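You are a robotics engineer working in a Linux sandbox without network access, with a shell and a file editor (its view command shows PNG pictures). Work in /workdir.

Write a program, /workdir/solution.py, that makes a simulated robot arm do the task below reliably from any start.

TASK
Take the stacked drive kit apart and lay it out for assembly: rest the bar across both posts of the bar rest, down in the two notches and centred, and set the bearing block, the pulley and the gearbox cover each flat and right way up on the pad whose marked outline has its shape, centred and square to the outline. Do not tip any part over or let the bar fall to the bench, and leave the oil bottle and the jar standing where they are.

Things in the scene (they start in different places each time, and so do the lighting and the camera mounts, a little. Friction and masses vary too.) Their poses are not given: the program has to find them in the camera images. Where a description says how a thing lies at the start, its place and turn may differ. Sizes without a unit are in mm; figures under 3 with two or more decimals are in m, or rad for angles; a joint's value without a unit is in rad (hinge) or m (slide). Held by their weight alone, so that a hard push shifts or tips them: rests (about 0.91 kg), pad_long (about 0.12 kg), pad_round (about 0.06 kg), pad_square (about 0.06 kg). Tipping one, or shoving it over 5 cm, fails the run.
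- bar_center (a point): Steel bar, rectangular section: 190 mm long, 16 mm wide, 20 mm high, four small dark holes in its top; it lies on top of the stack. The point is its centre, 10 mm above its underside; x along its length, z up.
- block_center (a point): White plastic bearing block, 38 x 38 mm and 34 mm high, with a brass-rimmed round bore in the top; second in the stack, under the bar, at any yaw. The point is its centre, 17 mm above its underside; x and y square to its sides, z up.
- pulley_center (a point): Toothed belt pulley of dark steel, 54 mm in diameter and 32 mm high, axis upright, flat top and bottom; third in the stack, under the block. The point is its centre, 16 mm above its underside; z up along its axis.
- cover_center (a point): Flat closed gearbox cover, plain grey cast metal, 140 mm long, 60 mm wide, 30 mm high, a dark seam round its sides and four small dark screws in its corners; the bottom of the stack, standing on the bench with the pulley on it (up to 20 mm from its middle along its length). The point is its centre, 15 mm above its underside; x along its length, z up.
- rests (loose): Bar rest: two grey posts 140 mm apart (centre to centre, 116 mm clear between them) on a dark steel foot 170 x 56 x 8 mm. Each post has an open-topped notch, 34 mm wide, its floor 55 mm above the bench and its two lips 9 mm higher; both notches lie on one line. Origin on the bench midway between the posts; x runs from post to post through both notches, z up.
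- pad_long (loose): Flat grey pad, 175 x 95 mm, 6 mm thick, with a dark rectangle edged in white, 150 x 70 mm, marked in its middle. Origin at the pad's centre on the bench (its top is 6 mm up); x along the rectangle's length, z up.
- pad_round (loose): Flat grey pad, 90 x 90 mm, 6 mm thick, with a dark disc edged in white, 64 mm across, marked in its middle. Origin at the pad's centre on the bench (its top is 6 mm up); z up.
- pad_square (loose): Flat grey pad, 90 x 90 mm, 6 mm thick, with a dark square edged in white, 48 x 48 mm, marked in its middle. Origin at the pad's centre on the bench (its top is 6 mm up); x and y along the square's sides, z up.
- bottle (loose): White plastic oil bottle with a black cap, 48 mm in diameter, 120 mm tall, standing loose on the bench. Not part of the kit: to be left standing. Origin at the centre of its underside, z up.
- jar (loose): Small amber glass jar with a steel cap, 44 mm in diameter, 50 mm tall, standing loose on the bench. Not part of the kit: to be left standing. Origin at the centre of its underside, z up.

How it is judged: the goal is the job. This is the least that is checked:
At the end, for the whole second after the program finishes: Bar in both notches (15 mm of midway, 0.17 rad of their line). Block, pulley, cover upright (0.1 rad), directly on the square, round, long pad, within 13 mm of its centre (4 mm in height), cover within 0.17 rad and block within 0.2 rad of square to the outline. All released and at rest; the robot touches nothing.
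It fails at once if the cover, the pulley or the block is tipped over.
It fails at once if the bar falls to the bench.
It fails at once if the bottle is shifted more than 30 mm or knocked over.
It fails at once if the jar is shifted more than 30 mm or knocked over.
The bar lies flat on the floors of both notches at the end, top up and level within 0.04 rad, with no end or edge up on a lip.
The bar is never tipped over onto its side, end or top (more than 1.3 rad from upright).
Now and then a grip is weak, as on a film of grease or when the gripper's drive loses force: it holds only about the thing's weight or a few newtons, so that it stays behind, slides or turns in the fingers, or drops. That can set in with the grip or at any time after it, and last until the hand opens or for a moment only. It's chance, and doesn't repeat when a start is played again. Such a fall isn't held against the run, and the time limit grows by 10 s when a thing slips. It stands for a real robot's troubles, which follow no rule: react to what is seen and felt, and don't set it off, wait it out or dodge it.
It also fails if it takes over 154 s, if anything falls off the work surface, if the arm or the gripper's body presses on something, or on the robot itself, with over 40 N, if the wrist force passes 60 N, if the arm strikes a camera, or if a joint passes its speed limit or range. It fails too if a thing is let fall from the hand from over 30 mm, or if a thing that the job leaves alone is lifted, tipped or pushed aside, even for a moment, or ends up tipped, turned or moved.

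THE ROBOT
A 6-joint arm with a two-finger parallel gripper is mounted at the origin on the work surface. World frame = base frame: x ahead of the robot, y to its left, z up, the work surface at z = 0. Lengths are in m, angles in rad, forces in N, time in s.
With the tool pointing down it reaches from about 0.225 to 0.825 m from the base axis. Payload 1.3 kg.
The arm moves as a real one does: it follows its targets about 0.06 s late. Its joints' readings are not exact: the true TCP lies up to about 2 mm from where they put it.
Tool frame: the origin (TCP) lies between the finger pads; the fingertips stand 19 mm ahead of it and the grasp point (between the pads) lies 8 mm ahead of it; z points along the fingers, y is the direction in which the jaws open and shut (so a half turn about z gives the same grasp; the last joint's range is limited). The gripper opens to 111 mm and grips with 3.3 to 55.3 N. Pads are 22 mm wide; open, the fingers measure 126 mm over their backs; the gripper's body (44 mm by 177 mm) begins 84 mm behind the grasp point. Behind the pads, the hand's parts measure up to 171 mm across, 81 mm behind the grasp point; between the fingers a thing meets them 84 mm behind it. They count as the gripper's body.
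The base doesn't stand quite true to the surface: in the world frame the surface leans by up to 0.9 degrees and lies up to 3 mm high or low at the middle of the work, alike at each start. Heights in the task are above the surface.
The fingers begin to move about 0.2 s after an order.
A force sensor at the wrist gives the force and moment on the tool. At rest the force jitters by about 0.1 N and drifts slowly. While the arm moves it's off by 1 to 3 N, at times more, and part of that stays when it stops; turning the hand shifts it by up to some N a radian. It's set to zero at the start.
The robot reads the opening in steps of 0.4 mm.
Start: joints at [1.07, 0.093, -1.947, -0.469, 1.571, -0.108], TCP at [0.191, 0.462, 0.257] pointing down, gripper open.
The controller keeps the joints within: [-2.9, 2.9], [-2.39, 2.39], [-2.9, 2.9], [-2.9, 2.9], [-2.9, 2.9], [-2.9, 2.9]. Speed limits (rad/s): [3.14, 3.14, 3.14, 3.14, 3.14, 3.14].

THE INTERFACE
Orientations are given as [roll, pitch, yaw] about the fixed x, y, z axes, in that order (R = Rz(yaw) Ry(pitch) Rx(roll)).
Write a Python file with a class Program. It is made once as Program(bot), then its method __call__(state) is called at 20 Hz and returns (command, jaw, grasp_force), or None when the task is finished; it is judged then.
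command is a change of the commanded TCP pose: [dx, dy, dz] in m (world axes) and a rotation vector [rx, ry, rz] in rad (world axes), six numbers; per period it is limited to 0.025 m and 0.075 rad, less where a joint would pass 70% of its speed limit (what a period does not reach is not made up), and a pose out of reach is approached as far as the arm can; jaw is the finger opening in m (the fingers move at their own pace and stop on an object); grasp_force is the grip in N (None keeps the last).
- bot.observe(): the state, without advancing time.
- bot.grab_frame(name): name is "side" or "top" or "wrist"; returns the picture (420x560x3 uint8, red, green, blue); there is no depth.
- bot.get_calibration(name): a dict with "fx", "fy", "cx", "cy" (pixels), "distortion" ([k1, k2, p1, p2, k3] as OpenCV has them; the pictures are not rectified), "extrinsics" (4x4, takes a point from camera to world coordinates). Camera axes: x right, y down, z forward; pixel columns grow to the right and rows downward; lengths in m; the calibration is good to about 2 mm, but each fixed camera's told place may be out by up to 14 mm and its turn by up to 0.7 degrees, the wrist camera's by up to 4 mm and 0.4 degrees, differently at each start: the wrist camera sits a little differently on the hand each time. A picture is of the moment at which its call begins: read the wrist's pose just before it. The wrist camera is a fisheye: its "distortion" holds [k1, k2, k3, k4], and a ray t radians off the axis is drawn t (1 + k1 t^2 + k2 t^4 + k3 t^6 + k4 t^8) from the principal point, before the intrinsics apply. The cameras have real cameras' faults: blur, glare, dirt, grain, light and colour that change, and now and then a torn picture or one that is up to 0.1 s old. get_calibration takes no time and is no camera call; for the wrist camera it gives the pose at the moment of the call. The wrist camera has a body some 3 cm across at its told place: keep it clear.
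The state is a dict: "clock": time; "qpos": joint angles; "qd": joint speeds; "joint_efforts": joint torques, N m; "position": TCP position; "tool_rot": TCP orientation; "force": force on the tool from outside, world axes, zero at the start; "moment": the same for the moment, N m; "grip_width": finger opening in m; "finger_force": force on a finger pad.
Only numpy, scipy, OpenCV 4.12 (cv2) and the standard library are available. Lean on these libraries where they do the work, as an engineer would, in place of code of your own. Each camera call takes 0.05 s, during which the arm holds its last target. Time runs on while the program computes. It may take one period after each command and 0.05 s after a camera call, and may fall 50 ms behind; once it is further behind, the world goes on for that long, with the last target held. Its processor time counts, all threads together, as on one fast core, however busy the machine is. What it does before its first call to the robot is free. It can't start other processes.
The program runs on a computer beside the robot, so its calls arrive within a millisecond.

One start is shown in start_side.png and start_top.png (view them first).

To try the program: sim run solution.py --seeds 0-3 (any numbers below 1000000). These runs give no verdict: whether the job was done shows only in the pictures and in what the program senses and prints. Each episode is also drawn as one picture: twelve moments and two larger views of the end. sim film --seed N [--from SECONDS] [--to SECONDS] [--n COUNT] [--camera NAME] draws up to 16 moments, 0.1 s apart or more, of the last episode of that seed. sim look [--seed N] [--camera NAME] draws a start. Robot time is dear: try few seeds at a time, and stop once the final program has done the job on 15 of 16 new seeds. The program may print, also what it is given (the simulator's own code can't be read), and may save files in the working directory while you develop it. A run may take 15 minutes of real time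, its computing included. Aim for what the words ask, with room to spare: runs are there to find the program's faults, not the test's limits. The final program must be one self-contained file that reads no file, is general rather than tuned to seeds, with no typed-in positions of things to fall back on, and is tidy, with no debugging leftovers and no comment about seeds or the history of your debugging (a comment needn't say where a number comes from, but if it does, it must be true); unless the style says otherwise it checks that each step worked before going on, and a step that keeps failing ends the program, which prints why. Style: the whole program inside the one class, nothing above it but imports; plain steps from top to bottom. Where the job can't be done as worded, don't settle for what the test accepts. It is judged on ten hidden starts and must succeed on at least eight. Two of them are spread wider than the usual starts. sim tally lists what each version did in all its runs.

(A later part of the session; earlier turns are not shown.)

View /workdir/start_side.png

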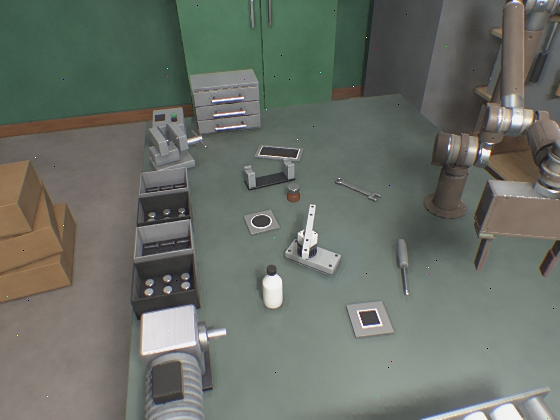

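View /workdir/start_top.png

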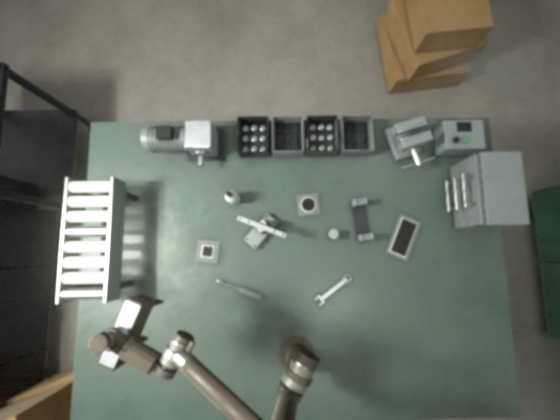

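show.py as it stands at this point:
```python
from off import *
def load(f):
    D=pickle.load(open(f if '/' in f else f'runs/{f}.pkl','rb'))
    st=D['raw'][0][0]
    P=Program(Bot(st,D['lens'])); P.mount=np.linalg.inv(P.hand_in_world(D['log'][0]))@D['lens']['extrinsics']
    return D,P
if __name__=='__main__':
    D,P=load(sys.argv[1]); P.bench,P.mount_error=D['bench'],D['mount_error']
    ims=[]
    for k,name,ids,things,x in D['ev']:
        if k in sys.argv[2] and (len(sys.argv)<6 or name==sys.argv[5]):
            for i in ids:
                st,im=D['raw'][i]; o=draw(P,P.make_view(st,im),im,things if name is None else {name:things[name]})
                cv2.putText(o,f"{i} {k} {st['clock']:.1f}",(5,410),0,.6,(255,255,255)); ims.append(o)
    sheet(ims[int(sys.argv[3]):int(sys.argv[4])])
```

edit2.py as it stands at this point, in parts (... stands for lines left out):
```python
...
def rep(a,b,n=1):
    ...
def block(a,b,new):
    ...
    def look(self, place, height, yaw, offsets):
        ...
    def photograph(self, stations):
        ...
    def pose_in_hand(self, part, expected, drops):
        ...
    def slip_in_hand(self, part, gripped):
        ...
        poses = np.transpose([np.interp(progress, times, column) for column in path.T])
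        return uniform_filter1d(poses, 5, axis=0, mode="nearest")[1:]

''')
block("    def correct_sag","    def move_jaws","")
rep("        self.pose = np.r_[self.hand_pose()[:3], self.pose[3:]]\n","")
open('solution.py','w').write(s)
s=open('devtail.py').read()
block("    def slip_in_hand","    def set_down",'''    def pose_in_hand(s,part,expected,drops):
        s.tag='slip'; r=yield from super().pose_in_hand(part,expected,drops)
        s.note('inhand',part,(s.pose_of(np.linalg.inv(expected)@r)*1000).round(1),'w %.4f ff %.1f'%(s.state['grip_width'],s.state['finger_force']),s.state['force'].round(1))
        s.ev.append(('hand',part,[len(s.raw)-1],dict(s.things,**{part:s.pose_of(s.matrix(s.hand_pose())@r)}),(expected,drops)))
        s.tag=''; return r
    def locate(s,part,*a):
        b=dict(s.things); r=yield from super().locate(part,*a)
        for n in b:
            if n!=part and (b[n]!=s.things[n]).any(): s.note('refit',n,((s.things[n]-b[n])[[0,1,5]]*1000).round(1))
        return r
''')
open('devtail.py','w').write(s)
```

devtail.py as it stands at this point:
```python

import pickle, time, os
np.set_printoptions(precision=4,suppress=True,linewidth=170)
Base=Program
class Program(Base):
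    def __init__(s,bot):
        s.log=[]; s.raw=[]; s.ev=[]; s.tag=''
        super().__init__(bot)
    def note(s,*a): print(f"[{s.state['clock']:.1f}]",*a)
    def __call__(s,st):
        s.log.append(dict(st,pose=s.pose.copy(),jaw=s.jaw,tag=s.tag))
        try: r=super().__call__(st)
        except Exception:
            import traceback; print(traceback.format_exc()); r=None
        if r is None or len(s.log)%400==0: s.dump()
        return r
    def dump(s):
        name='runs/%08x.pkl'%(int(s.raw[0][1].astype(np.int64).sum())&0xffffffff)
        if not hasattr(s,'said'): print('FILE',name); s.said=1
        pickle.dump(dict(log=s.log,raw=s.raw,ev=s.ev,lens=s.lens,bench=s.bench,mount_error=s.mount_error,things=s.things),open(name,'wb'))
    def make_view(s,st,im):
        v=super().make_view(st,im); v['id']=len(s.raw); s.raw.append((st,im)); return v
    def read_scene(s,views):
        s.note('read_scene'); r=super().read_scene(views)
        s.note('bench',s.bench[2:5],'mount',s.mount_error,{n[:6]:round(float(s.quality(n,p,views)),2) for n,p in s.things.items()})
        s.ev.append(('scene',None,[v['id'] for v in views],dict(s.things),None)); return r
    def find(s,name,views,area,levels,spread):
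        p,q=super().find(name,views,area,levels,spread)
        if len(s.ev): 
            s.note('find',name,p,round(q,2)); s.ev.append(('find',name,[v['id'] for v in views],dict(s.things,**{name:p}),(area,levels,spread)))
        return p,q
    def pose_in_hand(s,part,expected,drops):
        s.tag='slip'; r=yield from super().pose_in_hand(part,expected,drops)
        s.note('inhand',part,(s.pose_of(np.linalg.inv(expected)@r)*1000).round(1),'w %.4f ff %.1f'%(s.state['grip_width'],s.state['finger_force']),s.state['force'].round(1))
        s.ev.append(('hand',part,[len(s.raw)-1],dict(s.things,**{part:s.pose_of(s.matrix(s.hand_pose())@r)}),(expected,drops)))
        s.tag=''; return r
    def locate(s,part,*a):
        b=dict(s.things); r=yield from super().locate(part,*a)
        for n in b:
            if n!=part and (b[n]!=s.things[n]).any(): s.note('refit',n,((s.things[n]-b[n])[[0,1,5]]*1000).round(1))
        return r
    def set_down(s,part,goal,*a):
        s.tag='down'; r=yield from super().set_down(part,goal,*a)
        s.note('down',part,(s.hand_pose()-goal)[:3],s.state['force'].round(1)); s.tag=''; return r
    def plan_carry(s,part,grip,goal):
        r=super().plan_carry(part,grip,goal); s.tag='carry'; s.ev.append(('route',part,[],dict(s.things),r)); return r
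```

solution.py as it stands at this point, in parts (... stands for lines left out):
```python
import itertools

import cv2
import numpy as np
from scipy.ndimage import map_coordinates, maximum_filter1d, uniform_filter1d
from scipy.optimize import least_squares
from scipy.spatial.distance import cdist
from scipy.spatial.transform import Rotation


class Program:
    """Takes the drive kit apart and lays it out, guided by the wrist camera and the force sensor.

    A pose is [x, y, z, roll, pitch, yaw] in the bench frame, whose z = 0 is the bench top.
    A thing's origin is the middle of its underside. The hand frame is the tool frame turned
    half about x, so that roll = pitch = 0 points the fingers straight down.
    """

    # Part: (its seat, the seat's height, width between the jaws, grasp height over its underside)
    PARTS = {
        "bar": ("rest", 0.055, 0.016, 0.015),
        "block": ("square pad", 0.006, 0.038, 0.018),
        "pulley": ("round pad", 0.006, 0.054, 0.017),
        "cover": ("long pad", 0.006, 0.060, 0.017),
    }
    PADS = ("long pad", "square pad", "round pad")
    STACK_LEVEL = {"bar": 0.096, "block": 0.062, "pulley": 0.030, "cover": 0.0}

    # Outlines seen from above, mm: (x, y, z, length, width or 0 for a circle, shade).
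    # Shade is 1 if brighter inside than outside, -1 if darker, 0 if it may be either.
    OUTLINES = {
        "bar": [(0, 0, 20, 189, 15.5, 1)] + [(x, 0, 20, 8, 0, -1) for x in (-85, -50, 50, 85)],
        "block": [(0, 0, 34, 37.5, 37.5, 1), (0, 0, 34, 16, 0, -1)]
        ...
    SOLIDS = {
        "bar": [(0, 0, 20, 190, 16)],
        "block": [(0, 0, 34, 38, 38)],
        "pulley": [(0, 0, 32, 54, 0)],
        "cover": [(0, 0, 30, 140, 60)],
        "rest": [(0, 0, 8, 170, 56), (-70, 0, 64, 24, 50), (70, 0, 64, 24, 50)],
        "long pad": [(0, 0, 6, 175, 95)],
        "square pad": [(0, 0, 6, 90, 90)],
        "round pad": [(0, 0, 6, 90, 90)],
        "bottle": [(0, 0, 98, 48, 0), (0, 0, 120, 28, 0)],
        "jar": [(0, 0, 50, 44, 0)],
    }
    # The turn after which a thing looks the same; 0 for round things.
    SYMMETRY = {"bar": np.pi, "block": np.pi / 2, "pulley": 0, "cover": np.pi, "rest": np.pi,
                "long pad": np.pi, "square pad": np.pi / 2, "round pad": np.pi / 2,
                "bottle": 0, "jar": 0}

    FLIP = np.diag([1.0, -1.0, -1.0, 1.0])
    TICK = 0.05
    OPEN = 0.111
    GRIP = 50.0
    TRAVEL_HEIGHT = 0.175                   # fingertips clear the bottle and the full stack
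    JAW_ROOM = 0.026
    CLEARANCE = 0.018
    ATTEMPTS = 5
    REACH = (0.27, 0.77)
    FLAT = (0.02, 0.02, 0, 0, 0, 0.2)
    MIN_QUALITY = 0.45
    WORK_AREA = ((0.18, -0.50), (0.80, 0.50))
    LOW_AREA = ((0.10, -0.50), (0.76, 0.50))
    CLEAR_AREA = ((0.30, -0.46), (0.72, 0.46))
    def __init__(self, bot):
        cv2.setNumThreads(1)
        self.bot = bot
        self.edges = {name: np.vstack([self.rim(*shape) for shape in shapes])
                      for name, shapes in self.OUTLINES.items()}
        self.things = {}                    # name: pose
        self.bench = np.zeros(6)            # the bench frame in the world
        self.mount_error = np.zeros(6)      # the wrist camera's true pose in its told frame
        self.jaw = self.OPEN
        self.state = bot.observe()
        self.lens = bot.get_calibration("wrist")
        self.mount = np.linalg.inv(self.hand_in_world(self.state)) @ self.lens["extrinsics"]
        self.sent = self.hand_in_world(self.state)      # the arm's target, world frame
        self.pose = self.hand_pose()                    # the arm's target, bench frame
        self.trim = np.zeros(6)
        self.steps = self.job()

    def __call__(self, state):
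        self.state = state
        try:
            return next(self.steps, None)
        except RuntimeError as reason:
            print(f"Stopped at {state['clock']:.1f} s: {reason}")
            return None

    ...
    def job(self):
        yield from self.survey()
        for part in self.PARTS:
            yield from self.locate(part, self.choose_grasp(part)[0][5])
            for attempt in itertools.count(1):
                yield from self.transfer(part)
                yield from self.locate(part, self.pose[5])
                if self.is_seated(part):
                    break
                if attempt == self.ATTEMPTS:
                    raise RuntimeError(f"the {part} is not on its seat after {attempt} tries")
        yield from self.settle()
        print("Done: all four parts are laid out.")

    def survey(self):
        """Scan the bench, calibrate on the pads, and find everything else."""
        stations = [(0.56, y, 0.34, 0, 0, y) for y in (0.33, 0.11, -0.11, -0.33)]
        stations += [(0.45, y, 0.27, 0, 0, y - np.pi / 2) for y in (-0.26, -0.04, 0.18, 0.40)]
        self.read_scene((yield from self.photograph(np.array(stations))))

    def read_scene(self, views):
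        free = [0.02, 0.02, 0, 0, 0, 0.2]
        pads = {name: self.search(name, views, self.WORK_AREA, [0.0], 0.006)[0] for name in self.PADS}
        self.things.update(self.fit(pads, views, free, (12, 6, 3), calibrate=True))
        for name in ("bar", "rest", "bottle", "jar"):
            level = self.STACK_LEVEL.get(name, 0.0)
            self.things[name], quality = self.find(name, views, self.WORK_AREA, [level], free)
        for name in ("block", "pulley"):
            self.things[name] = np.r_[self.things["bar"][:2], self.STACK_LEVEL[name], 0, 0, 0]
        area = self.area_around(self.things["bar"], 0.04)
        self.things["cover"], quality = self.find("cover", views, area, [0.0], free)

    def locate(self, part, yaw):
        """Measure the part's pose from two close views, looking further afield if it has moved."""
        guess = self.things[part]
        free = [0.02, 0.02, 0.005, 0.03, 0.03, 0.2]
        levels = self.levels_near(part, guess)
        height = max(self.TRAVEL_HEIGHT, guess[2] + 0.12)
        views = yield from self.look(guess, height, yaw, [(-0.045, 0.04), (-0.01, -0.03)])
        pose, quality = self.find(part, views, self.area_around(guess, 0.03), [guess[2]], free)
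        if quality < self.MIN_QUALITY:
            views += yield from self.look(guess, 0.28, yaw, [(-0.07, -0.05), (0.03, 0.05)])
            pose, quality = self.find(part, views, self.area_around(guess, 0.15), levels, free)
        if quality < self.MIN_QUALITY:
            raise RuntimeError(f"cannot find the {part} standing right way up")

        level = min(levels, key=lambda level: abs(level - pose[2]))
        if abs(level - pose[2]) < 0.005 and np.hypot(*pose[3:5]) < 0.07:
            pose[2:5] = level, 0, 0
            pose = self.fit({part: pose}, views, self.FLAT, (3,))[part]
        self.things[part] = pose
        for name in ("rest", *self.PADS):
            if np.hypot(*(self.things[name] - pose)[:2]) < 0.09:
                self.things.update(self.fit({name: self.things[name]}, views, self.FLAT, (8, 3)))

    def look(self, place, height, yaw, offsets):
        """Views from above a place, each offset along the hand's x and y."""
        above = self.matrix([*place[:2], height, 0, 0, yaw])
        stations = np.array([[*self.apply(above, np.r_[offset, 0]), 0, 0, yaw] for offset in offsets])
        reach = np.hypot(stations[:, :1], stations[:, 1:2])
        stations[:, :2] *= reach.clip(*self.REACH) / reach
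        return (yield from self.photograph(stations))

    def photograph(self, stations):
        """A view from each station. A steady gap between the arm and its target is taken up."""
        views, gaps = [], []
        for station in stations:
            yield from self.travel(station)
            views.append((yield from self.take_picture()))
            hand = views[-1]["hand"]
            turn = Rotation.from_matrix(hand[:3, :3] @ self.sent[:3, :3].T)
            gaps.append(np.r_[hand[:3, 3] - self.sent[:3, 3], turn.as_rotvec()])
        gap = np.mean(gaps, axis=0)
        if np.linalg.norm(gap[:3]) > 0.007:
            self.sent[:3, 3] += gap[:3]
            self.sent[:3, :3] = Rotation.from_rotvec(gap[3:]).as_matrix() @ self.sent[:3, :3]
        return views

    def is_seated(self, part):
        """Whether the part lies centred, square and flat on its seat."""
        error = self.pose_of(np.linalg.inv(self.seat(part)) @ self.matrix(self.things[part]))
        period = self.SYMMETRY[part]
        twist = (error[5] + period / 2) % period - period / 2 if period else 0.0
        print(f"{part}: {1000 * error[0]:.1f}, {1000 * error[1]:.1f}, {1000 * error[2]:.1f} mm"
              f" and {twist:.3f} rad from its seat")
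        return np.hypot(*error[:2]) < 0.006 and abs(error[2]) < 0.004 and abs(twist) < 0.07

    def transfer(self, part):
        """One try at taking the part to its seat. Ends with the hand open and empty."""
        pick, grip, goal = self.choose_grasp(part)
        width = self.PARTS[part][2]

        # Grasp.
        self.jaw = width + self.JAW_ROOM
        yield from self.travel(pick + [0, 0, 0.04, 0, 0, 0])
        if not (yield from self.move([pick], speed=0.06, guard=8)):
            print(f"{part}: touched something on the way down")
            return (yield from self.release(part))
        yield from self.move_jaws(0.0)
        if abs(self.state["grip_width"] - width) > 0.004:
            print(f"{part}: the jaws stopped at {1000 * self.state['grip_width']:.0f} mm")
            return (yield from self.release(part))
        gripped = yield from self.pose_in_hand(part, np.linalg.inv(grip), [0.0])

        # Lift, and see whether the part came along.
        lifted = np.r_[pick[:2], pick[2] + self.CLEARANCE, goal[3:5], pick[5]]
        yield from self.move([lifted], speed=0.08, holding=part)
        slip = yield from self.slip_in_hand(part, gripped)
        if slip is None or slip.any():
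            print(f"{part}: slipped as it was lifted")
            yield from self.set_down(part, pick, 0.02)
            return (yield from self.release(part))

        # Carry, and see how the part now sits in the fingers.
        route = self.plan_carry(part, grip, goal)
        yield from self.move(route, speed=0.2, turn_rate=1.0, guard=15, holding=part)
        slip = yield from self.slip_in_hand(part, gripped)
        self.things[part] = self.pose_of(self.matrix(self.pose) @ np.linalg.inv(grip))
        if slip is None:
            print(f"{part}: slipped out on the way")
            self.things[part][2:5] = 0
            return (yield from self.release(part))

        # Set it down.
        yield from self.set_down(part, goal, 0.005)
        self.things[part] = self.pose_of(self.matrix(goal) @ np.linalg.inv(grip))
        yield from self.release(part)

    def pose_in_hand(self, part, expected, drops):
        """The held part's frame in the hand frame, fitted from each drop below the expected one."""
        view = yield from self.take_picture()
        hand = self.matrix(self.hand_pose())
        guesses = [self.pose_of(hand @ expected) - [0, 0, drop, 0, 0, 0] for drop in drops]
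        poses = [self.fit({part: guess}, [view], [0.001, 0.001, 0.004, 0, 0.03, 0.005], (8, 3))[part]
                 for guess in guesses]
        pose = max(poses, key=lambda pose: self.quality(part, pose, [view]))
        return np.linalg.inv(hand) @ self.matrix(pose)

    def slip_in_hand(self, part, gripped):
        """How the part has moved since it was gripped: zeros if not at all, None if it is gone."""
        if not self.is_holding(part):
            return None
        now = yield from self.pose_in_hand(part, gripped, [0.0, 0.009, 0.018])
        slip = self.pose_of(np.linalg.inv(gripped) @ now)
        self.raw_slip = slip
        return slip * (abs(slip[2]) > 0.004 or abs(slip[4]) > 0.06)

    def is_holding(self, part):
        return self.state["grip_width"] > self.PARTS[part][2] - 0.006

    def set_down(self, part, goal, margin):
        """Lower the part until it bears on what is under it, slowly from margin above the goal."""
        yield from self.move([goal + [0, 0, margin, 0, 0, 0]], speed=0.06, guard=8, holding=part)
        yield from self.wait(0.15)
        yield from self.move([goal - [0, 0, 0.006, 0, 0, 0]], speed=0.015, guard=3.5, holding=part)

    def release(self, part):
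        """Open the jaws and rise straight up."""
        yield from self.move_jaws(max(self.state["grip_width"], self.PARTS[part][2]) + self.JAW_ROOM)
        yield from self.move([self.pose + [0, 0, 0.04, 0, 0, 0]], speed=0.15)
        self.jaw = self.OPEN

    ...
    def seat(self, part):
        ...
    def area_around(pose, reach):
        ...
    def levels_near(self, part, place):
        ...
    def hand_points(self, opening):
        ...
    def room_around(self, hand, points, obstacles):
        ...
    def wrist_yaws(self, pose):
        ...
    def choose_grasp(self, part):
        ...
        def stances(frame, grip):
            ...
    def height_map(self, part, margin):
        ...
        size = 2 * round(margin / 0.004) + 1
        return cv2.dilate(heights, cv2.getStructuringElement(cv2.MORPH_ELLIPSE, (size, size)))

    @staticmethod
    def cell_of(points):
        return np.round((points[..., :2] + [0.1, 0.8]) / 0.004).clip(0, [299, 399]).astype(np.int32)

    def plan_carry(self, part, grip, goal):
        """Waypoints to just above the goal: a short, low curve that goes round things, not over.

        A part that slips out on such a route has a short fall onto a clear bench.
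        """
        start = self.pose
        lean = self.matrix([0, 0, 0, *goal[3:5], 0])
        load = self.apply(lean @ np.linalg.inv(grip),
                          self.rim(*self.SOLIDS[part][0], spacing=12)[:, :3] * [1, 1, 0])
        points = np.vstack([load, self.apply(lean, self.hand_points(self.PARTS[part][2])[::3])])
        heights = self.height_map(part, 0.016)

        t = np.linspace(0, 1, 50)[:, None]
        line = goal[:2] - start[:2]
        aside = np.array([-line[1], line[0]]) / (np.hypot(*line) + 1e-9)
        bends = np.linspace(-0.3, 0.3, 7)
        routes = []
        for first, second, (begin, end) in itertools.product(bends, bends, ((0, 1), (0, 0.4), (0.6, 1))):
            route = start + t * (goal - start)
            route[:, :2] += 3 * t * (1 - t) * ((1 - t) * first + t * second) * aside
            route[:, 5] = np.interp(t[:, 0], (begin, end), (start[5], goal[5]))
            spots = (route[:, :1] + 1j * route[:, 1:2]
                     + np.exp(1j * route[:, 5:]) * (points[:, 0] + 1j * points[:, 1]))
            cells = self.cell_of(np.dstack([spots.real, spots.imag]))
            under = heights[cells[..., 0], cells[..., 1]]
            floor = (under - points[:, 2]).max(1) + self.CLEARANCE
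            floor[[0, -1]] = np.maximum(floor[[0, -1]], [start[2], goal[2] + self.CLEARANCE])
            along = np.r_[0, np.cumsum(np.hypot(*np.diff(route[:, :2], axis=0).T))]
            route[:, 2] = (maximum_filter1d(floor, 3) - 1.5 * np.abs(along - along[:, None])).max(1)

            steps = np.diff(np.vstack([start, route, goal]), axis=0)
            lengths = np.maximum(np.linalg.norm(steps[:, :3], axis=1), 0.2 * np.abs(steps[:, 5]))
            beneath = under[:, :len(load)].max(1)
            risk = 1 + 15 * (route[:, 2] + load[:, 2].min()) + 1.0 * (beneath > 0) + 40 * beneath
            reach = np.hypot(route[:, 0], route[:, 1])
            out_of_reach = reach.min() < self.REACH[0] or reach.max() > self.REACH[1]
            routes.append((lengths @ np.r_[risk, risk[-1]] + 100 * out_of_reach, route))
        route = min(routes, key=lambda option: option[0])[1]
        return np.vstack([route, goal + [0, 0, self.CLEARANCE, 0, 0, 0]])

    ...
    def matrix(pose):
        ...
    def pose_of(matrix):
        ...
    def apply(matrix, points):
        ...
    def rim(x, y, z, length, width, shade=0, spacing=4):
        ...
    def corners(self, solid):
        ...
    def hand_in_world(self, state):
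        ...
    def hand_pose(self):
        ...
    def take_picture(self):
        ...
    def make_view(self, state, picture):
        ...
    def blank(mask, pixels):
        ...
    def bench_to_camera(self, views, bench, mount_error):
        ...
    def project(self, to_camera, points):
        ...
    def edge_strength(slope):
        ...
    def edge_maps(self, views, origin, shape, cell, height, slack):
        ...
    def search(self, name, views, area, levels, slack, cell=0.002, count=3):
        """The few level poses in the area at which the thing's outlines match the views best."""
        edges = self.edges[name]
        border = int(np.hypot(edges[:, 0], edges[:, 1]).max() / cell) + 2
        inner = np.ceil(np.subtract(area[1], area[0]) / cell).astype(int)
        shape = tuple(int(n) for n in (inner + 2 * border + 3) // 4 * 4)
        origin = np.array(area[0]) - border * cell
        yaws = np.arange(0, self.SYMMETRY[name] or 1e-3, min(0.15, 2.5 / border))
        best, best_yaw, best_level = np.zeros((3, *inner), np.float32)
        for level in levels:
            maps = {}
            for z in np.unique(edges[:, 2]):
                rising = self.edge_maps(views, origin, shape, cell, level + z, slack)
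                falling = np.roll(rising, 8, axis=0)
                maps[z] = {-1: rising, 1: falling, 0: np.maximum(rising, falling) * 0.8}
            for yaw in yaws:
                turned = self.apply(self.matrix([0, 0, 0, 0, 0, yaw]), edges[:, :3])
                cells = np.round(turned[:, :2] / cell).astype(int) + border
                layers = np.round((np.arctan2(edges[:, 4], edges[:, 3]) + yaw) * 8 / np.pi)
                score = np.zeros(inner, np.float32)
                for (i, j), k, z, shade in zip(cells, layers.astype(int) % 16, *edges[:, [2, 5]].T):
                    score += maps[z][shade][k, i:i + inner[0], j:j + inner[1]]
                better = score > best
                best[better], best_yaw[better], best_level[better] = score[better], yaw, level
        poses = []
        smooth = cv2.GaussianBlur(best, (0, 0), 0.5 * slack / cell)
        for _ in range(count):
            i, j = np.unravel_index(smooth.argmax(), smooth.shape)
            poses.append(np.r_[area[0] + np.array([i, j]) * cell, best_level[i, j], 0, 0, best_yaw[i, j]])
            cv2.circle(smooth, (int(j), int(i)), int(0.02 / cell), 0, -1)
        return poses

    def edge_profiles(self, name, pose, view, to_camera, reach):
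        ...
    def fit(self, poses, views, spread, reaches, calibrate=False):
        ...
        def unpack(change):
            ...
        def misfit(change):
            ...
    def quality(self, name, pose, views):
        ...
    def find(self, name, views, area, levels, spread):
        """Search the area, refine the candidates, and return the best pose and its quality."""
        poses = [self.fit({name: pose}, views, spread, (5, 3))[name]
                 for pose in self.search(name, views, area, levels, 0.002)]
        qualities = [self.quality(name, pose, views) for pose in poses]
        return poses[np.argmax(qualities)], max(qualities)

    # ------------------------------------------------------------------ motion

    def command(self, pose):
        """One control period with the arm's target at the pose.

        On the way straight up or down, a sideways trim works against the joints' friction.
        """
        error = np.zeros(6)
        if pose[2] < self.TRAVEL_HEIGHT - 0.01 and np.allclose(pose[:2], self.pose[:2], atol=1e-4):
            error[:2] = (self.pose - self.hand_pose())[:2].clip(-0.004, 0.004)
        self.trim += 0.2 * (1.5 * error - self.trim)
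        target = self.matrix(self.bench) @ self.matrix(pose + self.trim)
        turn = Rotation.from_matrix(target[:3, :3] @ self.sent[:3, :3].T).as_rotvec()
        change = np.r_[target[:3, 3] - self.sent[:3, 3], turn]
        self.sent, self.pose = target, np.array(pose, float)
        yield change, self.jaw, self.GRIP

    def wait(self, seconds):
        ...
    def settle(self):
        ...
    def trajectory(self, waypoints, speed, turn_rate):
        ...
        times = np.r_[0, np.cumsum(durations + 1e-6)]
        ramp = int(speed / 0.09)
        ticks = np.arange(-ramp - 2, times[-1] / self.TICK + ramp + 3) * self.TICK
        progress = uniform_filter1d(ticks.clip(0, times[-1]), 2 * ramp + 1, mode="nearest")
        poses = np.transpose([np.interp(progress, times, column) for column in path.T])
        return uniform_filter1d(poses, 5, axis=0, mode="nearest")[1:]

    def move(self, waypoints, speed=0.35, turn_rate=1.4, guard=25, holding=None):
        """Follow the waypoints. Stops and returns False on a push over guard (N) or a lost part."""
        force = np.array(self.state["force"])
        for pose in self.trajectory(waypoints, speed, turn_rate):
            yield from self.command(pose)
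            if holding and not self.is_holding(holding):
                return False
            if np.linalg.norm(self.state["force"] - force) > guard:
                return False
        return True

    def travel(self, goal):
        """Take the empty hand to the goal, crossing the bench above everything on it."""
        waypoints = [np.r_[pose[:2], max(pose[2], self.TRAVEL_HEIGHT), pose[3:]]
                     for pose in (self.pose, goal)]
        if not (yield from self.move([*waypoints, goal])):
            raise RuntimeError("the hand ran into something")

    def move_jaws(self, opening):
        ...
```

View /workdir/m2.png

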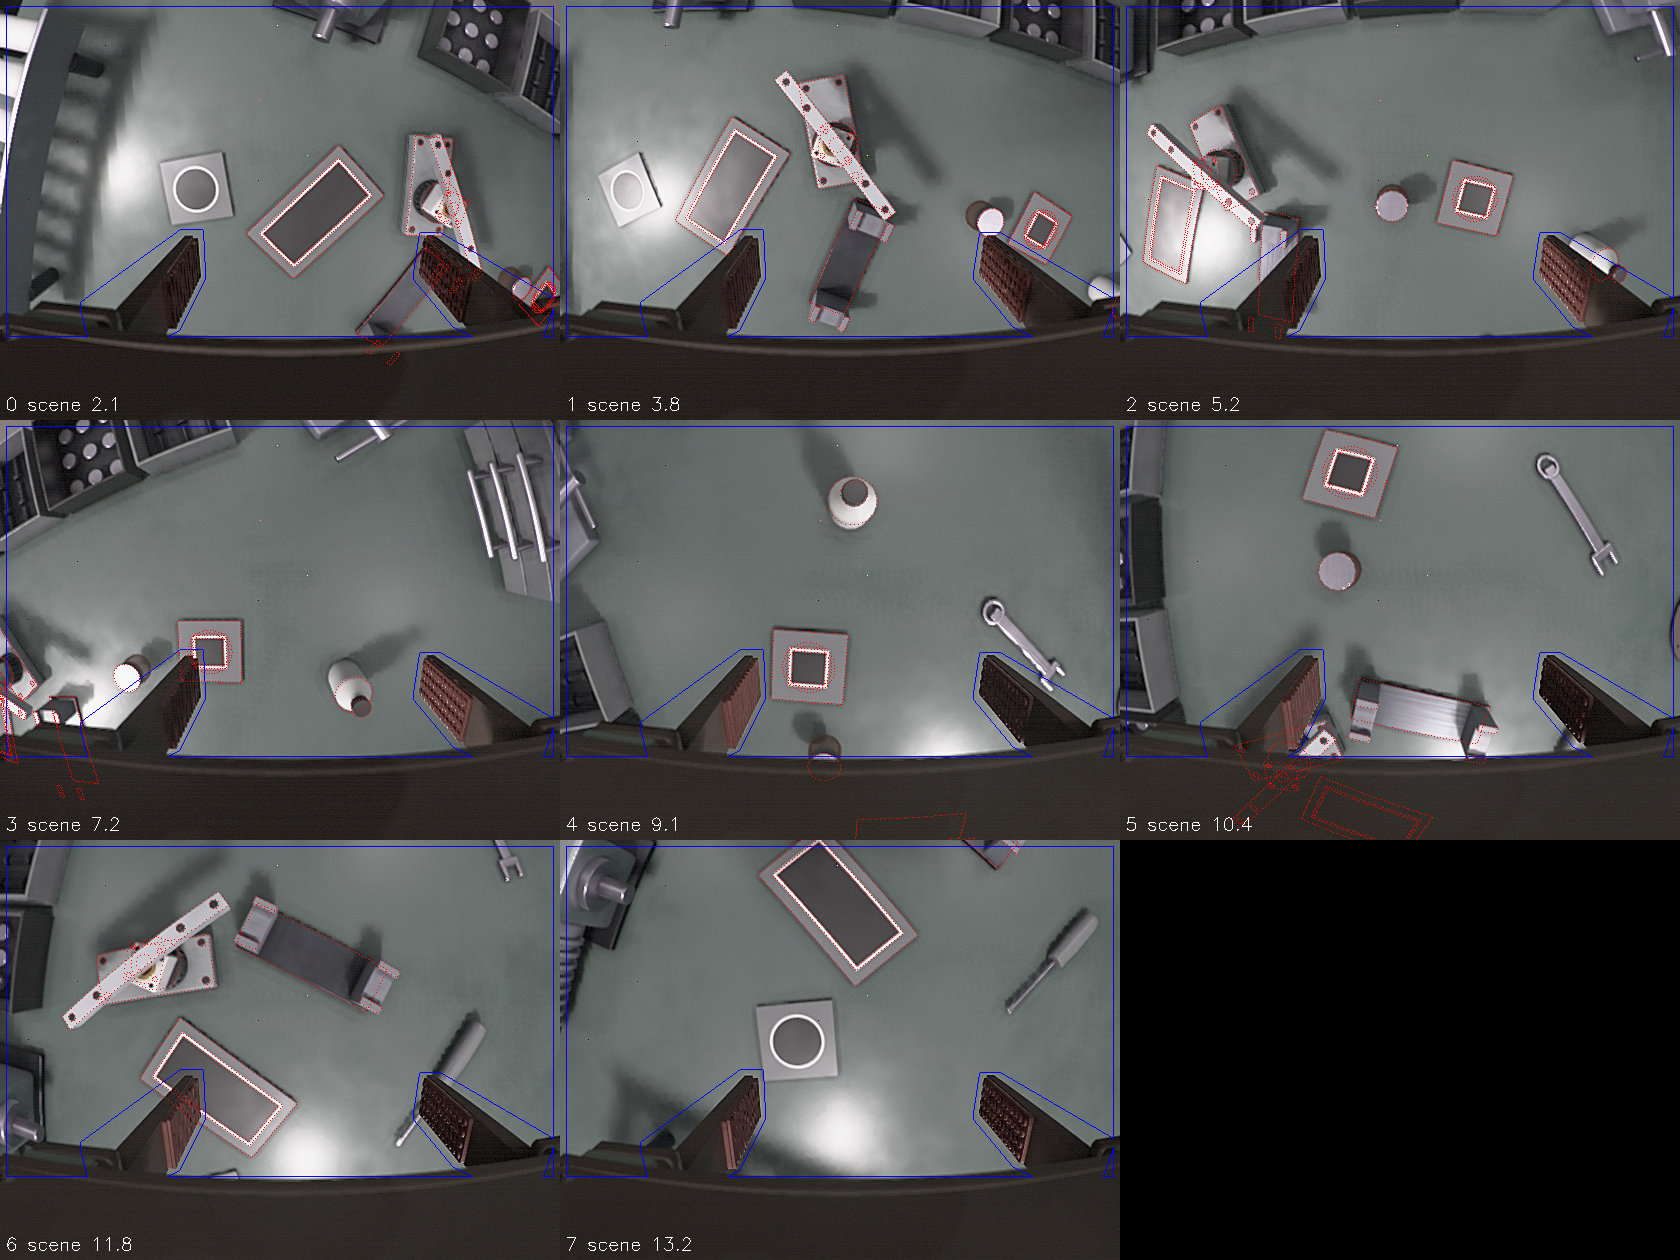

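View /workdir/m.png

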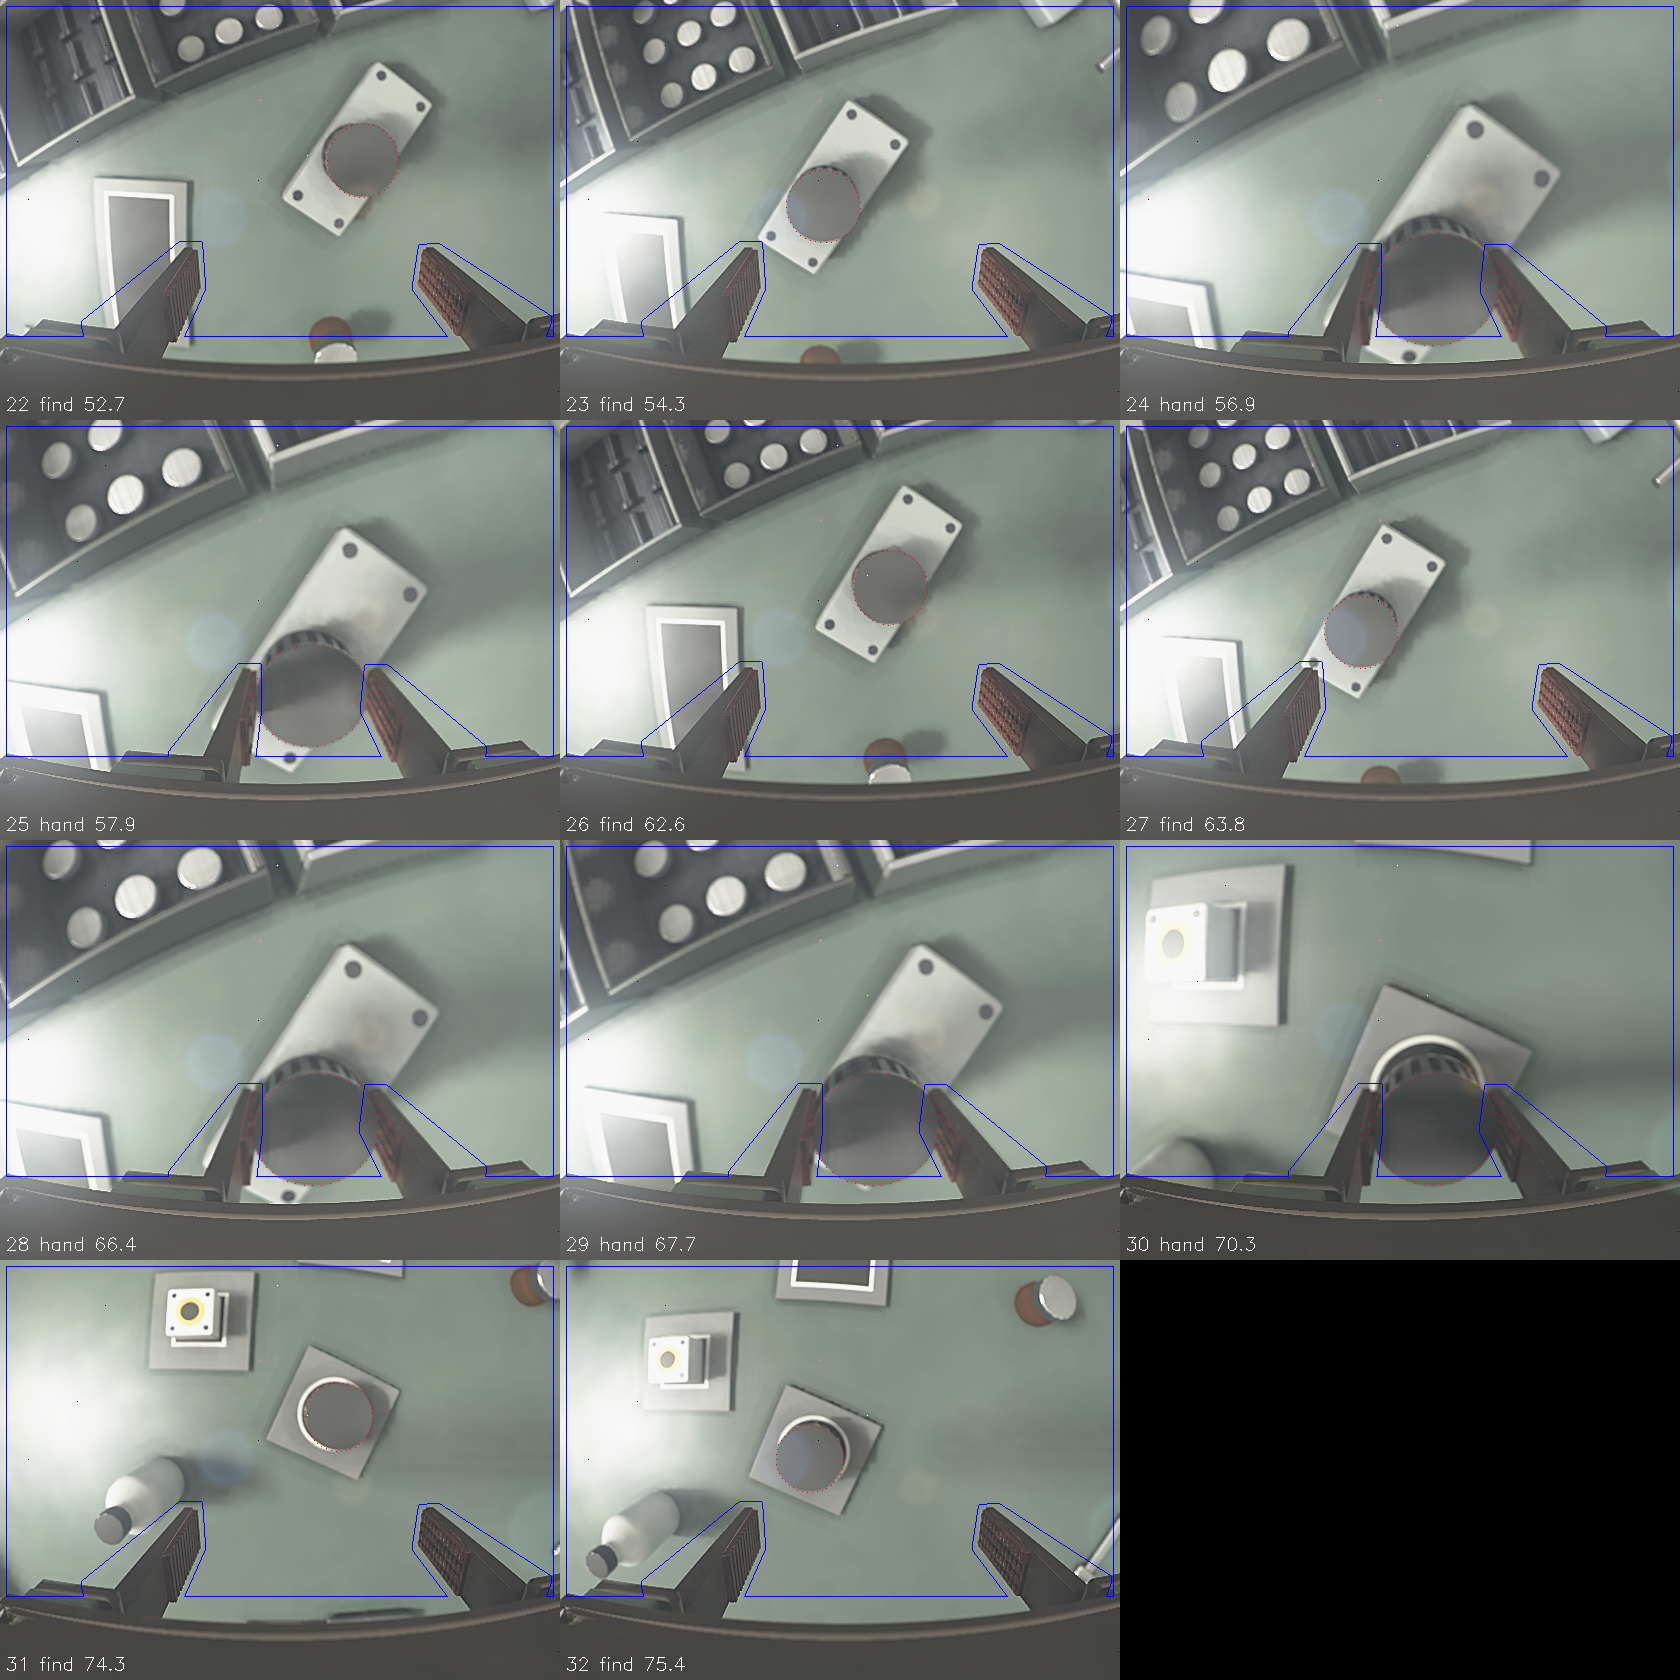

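```bash
cd /workdir; cat > ed.py <<'E'
class Ed:
    def __init__(s,f): s.f=f; s.s=open(f).read()
    def rep(s,a,b):
        assert a in s.s,a
        s.s=s.s.replace(a,b)
    def block(s,a,b,new):
        i=s.s.index(a); j=s.s.index(b,i) if b else len(s.s)
        s.s=s.s[:i]+new+s.s[j:]
    def save(s): open(s.f,'w').write(s.s)
E
cat > edit3.py <<'E'
from ed import Ed
e=Ed('solution.py'); rep,block=e.rep,e.block
rep("0.016, 0.015)","0.016, 0.016)"); rep("0.038, 0.018)","0.038, 0.020)"); rep("0.054, 0.017)","0.054, 0.019)"); rep("0.060, 0.017)","0.060, 0.019)")
rep("        self.trim = np.zeros(6)\n","")
block("        self.sent = self.hand_in_world(self.state)      #","        self.steps","""        self.pose = np.array(self.HOME)     # the arm's target, bench frame
        self.sent = self.matrix(self.HOME)  # the arm's target, world frame
""")
rep("    TICK = 0.05\n","    HOME = (0.191, 0.462, 0.257, 0.0, 0.0, 1.178)\n    TICK = 0.05\n")
block("    def command(self","        turn = Rot",'''    def command(self, pose):
        """One control period with the arm's target at the pose."""
        target = self.matrix(self.bench) @ self.matrix(pose)
''')
block("    def photograph(self","    def is_seated",'''    def photograph(self, stations):
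        """A view from each station."""
        views = []
        for station in stations:
            yield from self.travel(station)
            views.append((yield from self.take_picture()))
            if np.linalg.norm(views[-1]["hand"][:3, 3] - self.sent[:3, 3]) > 0.012:
                self.sent = views[-1]["hand"]       # the controller fell short of its target
        return views

''')
rep("""        yield from self.survey()
""","""        yield from self.survey()
        yield from self.touch_off()
""")
block("    def read_scene","    def locate",'''    def read_scene(self, views):
        def separate(poses):
            return pdist([pose[:2] for pose, _ in poses]).min() > 0.08

        candidates = [self.search(name, views, self.WORK_AREA, [0.0], 0.006) for name in self.PADS]
        best = max(filter(separate, itertools.product(*candidates)),
                   key=lambda poses: sum(score for _, score in poses))
        pads = {name: pose for name, (pose, _) in zip(self.PADS, best)}
        self.things.update(self.fit(pads, views, self.FLAT, (12, 6, 3), calibrate=True))
        for name in ("bar", "rest", "bottle", "jar"):
            level = self.STACK_LEVEL.get(name, 0.0)
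            self.things[name], _ = self.find(name, views, self.WORK_AREA, [level], self.FLAT)
        area = self.area_around(self.things["bar"], 0.04)
        self.things["cover"], _ = self.find("cover", views, area, [0.0], self.FLAT)
        for name in ("block", "pulley"):
            self.things[name] = np.r_[self.things["bar"][:2], self.STACK_LEVEL[name], 0, 0, 0]

    def touch_off(self):
        """Touch the round pad with the fingertips: pictures alone leave heights a few mm out."""
        touch = self.choose_grasp("pulley")[2] * [1, 1, 0, 0, 0, 1] + [0, 0, 0.006 + 0.019, 0, 0, 0]
        self.jaw = 0.02
        yield from self.travel(touch + [0, 0, 0.03, 0, 0, 0])
        if not (yield from self.feel_down(touch[2], 0.009, 0.009)):
            raise RuntimeError("felt no pad where the round pad was seen")
        error = self.hand_pose()[2] - touch[2]
        if abs(error) > 0.009:
            raise RuntimeError("felt something on the round pad")
        self.bench[2] += error
        self.mount[2, 3] += error
        self.pose[2] -= error
        yield from self.move([self.pose + [0, 0, 0.02, 0, 0, 0]], speed=0.15)
        self.jaw = self.OPEN

''')
rep("import cdist","import cdist, pdist")
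rep("""            poses.append(np.r_[area[0] + np.array([i, j]) * cell, best_level[i, j], 0, 0, best_yaw[i, j]])
            cv2.circle(smooth, (int(j), int(i)), int(0.02 / cell), 0, -1)
""","""            pose = np.r_[area[0] + np.array([i, j]) * cell, best_level[i, j], 0, 0, best_yaw[i, j]]
            poses.append((pose, best[i, j] / len(edges)))
            cv2.circle(smooth, (int(j), int(i)), int(10 * slack / cell), 0, -1)
""")
rep("for pose in self.search(name, views, area, levels, 0.002)","for pose, _ in self.search(name, views, area, levels, 0.002)")
rep("""        return np.hypot(*error[:2]) < 0.006 and abs(error[2]) < 0.004 and abs(twist) < 0.07""",
"""        at_ends = np.hypot(*error[:2]) + abs(twist) * self.SOLIDS[part][0][3] / 2000
        return at_ends < 0.007 and abs(twist) < 0.08 and abs(error[2]) < 0.004""")
block("    def transfer(self","    def pose_in_hand",'''    def transfer(self, part):
        """One try at taking the part to its seat. Ends with the hand open and empty."""
        pick, grip, goal = self.choose_grasp(part)
        width = self.PARTS[part][2]

        # Grasp.
        self.jaw = width + self.JAW_ROOM
        yield from self.travel(pick + [0, 0, 0.04, 0, 0, 0])
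        if not (yield from self.move([pick], speed=0.06, guard=8)):
            print(f"{part}: touched something on the way down")
            return (yield from self.release(part))
        yield from self.settle()
        yield from self.move_jaws(0.0)
        if abs(self.state["grip_width"] - width) > 0.004:
            print(f"{part}: the jaws stopped at {1000 * self.state['grip_width']:.0f} mm")
            return (yield from self.release(part))
        gripped = yield from self.pose_in_hand(part, np.linalg.inv(grip), [0.0])
        if self.is_weak():
            print(f"{part}: the grip is weak")
            return (yield from self.release(part))

        # Lift, and see whether the part came along.
        lifted = np.r_[pick[:2], pick[2] + self.CLEARANCE, goal[3:5], pick[5]]
        yield from self.move([lifted], speed=0.08)
        slip = yield from self.slip_in_hand(part, gripped)
        if slip is None or slip.any() or self.is_weak():
            print(f"{part}: the grip gave way as it was lifted")
            return (yield from self.put_down(part, pick, grip, slip))

        # Carry it, and set it down as it now sits in the fingers.
        stop = yield from self.carry(part, grip, goal)
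        slip = yield from self.slip_in_hand(part, gripped)
        yield from self.put_down(part, stop, grip, slip)

    def carry(self, part, grip, goal):
        """Carry the part to above the goal and return the hand pose at which to put it down.

        If the grip weakens on the way, that is at the first clear place on the bench.
        """
        heights = self.height_map(part, 0.016)
        points, count = self.laden_points(part, grip, goal)
        poses = self.trajectory(self.plan_carry(heights, points, count, goal), 0.2, 1.0)
        floors = (self.heights_under(heights, poses, points) - points[:, 2]).max(1)
        on_bench = -points[:count, 2].min()
        force, weak = np.array(self.state["force"]), False
        for pose, floor in zip(poses, floors):
            yield from self.command(pose)
            weak = weak or self.is_weak()
            if not self.is_holding(part) or (weak and floor < on_bench + 0.001):
                print(f"{part}: the grip gave way as it was carried")
                return np.r_[pose[:2], on_bench, pose[3:]]
            if np.linalg.norm(self.state["force"] - force) > 12:
                print(f"{part}: met something on the way, going over the top")
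                yield from self.travel(goal + [0, 0, 0.04, 0, 0, 0])
                break
        return goal

    def put_down(self, part, hand, grip, slip):
        """Rest the part where this hand pose would have it, allowing for slip, and let go."""
        resting = self.matrix(hand) @ np.linalg.inv(grip)
        self.things[part] = self.pose_of(resting)
        if slip is not None:
            if slip.any():
                moved = self.pose_of(resting @ np.linalg.inv(self.matrix(slip * [1, 0, 1, 0, 1, 0])) @ grip)
                hand = np.r_[moved[:2], max(moved[2], hand[2]), 0, moved[4], hand[5]]
                yield from self.move([np.r_[hand[:2], max(hand[2], self.pose[2]), hand[3:]]], 0.06, 0.5, 8)
            yield from self.feel_down(hand[2], 0.005, 0.005)
        yield from self.release(part)

''')
block("    def set_down","    def release",'''    def is_weak(self):
        return self.state["finger_force"] < 0.5 * self.GRIP

    def feel_down(self, height, above, below):
        """Lower the hand to a contact expected near a height. Returns whether it was felt."""
        def at(z):
            return [np.r_[self.pose[:2], min(z, self.pose[2]), self.pose[3:]]]

        free = yield from self.move(at(height + above), speed=0.06, guard=8)
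        if free:
            yield from self.wait(0.15)
            free = yield from self.move(at(height - below), speed=0.015, guard=3.5)
        yield from self.wait(0.1)
        return not free

''')
rep("""        yield from self.move_jaws(max(self.state["grip_width"]""","""        yield from self.command(np.r_[self.pose[:2], max(self.pose[2], self.hand_pose()[2]), self.pose[3:]])
        yield from self.move_jaws(max(self.state["grip_width"]""")
block("    def plan_carry","        t = np.linspace",'''    def laden_points(self, part, grip, hand):
        """Undersides of the part, then of the hand, about the TCP at yaw 0; and the part's count."""
        lean = self.matrix([0, 0, 0, *hand[3:5], 0])
        outline = self.rim(*self.SOLIDS[part][0], spacing=12)[:, :3] * [1, 1, 0]
        load = self.apply(lean @ np.linalg.inv(grip), outline)
        return np.vstack([load, self.apply(lean, self.hand_points(self.PARTS[part][2])[::3])]), len(load)

    def heights_under(self, heights, poses, points):
        spots = (poses[:, :1] + 1j * poses[:, 1:2]
                 + np.exp(1j * poses[:, 5:]) * (points[:, 0] + 1j * points[:, 1]))
        cells = self.cell_of(np.dstack([spots.real, spots.imag]))
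        return heights[cells[..., 0], cells[..., 1]]

    def plan_carry(self, heights, points, count, goal):
        """Waypoints to just above the goal: a short, low curve that goes round things, not over.

        A part that falls from such a route has a short way down, mostly onto a clear bench.
        """
        start = self.pose
''')
block("            spots = (route","            floor = (under","            under = self.heights_under(heights, route, points)\n")
rep("under[:, :len(load)]","under[:, :count]"); rep("load[:, 2].min()) + 1.0","points[0, 2]) + 1.0")
block("    def move(self, way","    def travel",'''    def move(self, waypoints, speed=0.35, turn_rate=1.4, guard=25):
        """Follow the waypoints. Stops and returns False if the force changes by over guard (N)."""
        force = np.array(self.state["force"])
        for pose in self.trajectory(waypoints, speed, turn_rate):
            yield from self.command(pose)
            if np.linalg.norm(self.state["force"] - force) > guard:
                return False
        return True

''')
e.save()
e=Ed('devtail.py')
e.block("    def set_down",None,'''    def feel_down(s,h,*a):
        s.tag='down'; r=yield from super().feel_down(h,*a)
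        s.note('down',r,((s.hand_pose()-np.r_[s.pose[:2],h,s.pose[3:]])*1000).round(1),s.state['force'].round(1)); s.tag=''; return r
    def plan_carry(s,*a):
        r=super().plan_carry(*a); s.tag='carry'; s.ev.append(('route',None,[],dict(s.things),r)); return r
''')
e.rep("        try: r=super()","""        w=s.jaw==0 and st['finger_force']<25 and len(s.log)>2 and s.log[-2]['finger_force']>=25
        if w: print('[%.1f] WEAK ONSET'%st['clock'],s.tag,round(st['finger_force'],1))
        try: r=super()""")
e.save()
E
python3 edit3.py
cat > scenes.py <<'E'
from show import *
import os
for f in (sys.argv[1:] or sorted(glob.glob('runs/*.pkl'),key=os.path.getmtime)):
    D,P=load(f)
    ev=[e for e in D['ev'] if e[0]=='scene']
    if not ev: continue
    views=[P.make_view(*D['raw'][i]) for i in ev[0][2]]
    out=[]
    def find(name,views,area,levels,spread):
        c=P.search(name, views, area, levels, 0.002)
        poses=[P.fit({name: p}, views, spread, (5, 3))[name] for p,_ in c]
        q=[P.quality(name,p,views) for p in poses]; b=np.argmax(q)
        other=max([x for x,p in zip(q,poses) if np.hypot(*(p-poses[b])[:2])>.01],default=0)
        out.append('%s %.2f/%.2f(%d,%.2f/%.2f)%s'%(name,q[b],other,b,c[0][1],c[1][1],'' if np.hypot(*(ev[0][3][name]-poses[b])[:2])<.005 else ' DIFF'))
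        return poses[b],q[b]
    P.find=find; t=time.time(); P.read_scene(views)
    print(f[5:13],'%.1f'%(time.time()-t),[round(float(P.quality(n,P.things[n],views)),2) for n in P.PADS],*out)
E
python3 scenes.py
python3 -c "
from show import *
D,P=load('02a8eb2e')
views=[P.make_view(*D['raw'][i]) for i in range(8)]
for z in (0,.116):
  X,Y=np.meshgrid(np.arange(.8,.19,-.05),np.arange(.5,-.51,-.05),indexing='ij'); n=0
  for v,C in zip(views,P.bench_to_camera(views,P.bench,P.mount_error)):
    n=n+cv2.remap(v['clear'],P.project(C,np.dstack([X,Y,0*X+z])).astype('f4'),None,0)
  print(n)
"
```

```text
02c69fec 4.2 [0.92, 0.9, 0.92] bar 0.91/0.64(0,0.80/0.59) rest 0.51/0.44(2,0.47/0.43) bottle 0.55/0.35(0,0.50/0.33) jar 0.93/0.64(0,0.66/0.35) cover 0.86/0.45(0,0.56/0.29)
03cd23b7 4.0 [0.92, 0.93, 0.92] bar 0.83/0.58(0,0.71/0.50) rest 0.51/0.48(0,0.50/0.48) bottle 0.60/0.48(0,0.48/0.36) jar 0.90/0.55(0,0.63/0.39) cover 0.82/0.48(0,0.53/0.30)
046bc7b2 4.3 [0.87, 0.87, 0.86] bar 0.81/0.56(0,0.65/0.46) rest 0.61/0.49(0,0.53/0.47) bottle 0.42/0.38(0,0.37/0.35) jar 0.90/0.61(0,0.65/0.35) cover 0.81/0.41(0,0.51/0.27)
048718a9 4.6 [0.81, 0.82, 0.83] bar 0.79/0.60(0,0.68/0.47) rest 0.53/0.42(0,0.42/0.42) bottle 0.62/0.36(0,0.56/0.32) jar 0.87/0.53(0,0.58/0.34) cover 0.85/0.37(0,0.52/0.27)
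02a8eb2e 3.6 [0.87, 0.92, 0.84] bar 0.90/0.63(0,0.79/0.59) rest 0.53/0.42(0,0.51/0.47) bottle 0.73/0.42(0,0.60/0.32) jar 0.93/0.73(0,0.70/0.36) cover 0.87/0.47(0,0.56/0.29)
[[2 2 2 3 4 3 3 4 5 6 6 5 4 3 4 4 4 2 2 2 2]
 [3 4 4 4 5 4 4 4 6 6 6 5 4 4 5 5 4 3 3 3 3]
 [3 3 4 5 5 4 4 4 5 6 6 5 5 4 5 5 4 3 3 3 3]
 [3 3 3 5 5 5 4 5 5 6 6 5 5 4 4 5 4 3 3 3 3]
 [3 3 3 4 4 5 5 6 5 5 6 5 6 6 4 5 4 3 3 3 3]
 [3 3 4 4 4 5 5 6 6 6 6 5 6 6 5 5 4 4 3 3 3]
 [3 3 5 5 5 6 6 6 5 5 5 3 4 4 5 5 4 4 3 3 2]
 [3 3 4 5 6 5 6 6 5 3 4 4 3 3 4 5 3 4 3 3 2]
 [3 3 4 5 4 4 4 5 4 4 5 5 5 4 4 4 2 2 4 3 1]
 [2 3 4 4 4 3 4 4 3 4 4 5 4 4 4 4 2 2 2 2 1]
 [2 2 2 3 2 3 3 3 3 2 3 2 1 2 3 3 2 2 2 1 0]
 [2 1 0 2 2 1 2 2 2 2 2 2 2 2 2 2 1 1 1 1 0]
 [1 0 0 2 1 1 2 2 2 3 3 2 3 2 2 2 1 1 1 0 0]]
[[0 0 0 1 0 1 2 2 3 0 0 2 2 2 2 2 0 0 0 0 0]
 [1 2 3 4 3 3 4 4 5 5 3 4 4 3 4 4 3 2 1 1 0]
 [3 3 3 4 3 3 4 4 5 5 4 4 4 4 4 4 3 3 3 3 2]
 [2 3 3 3 4 4 4 4 4 5 5 4 4 4 4 3 3 3 3 3 2]
 [2 3 3 3 3 4 4 4 4 5 5 4 4 4 4 3 3 3 3 2 1]
 [1 3 3 3 3 3 4 3 4 4 4 5 4 5 4 2 3 3 3 2 1]
 [2 3 3 3 5 5 4 4 4 4 4 2 2 4 5 4 3 3 3 3 1]
 [2 2 3 3 5 4 4 3 3 3 3 3 2 3 4 2 2 3 3 1 1]
 [3 2 2 4 4 3 4 2 3 4 4 3 3 3 3 2 3 2 2 1 0]
 [2 2 3 1 2 2 2 2 2 2 2 1 2 1 2 1 1 1 2 1 0]
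 [1 1 0 1 1 1 1 2 2 1 2 1 1 1 2 1 1 1 1 0 0]
 [0 0 0 1 1 1 2 1 1 1 2 2 1 2 2 1 1 1 1 0 0]
 [0 0 0 1 1 0 1 1 1 2 1 1 2 2 2 1 1 1 0 0 0]]
```

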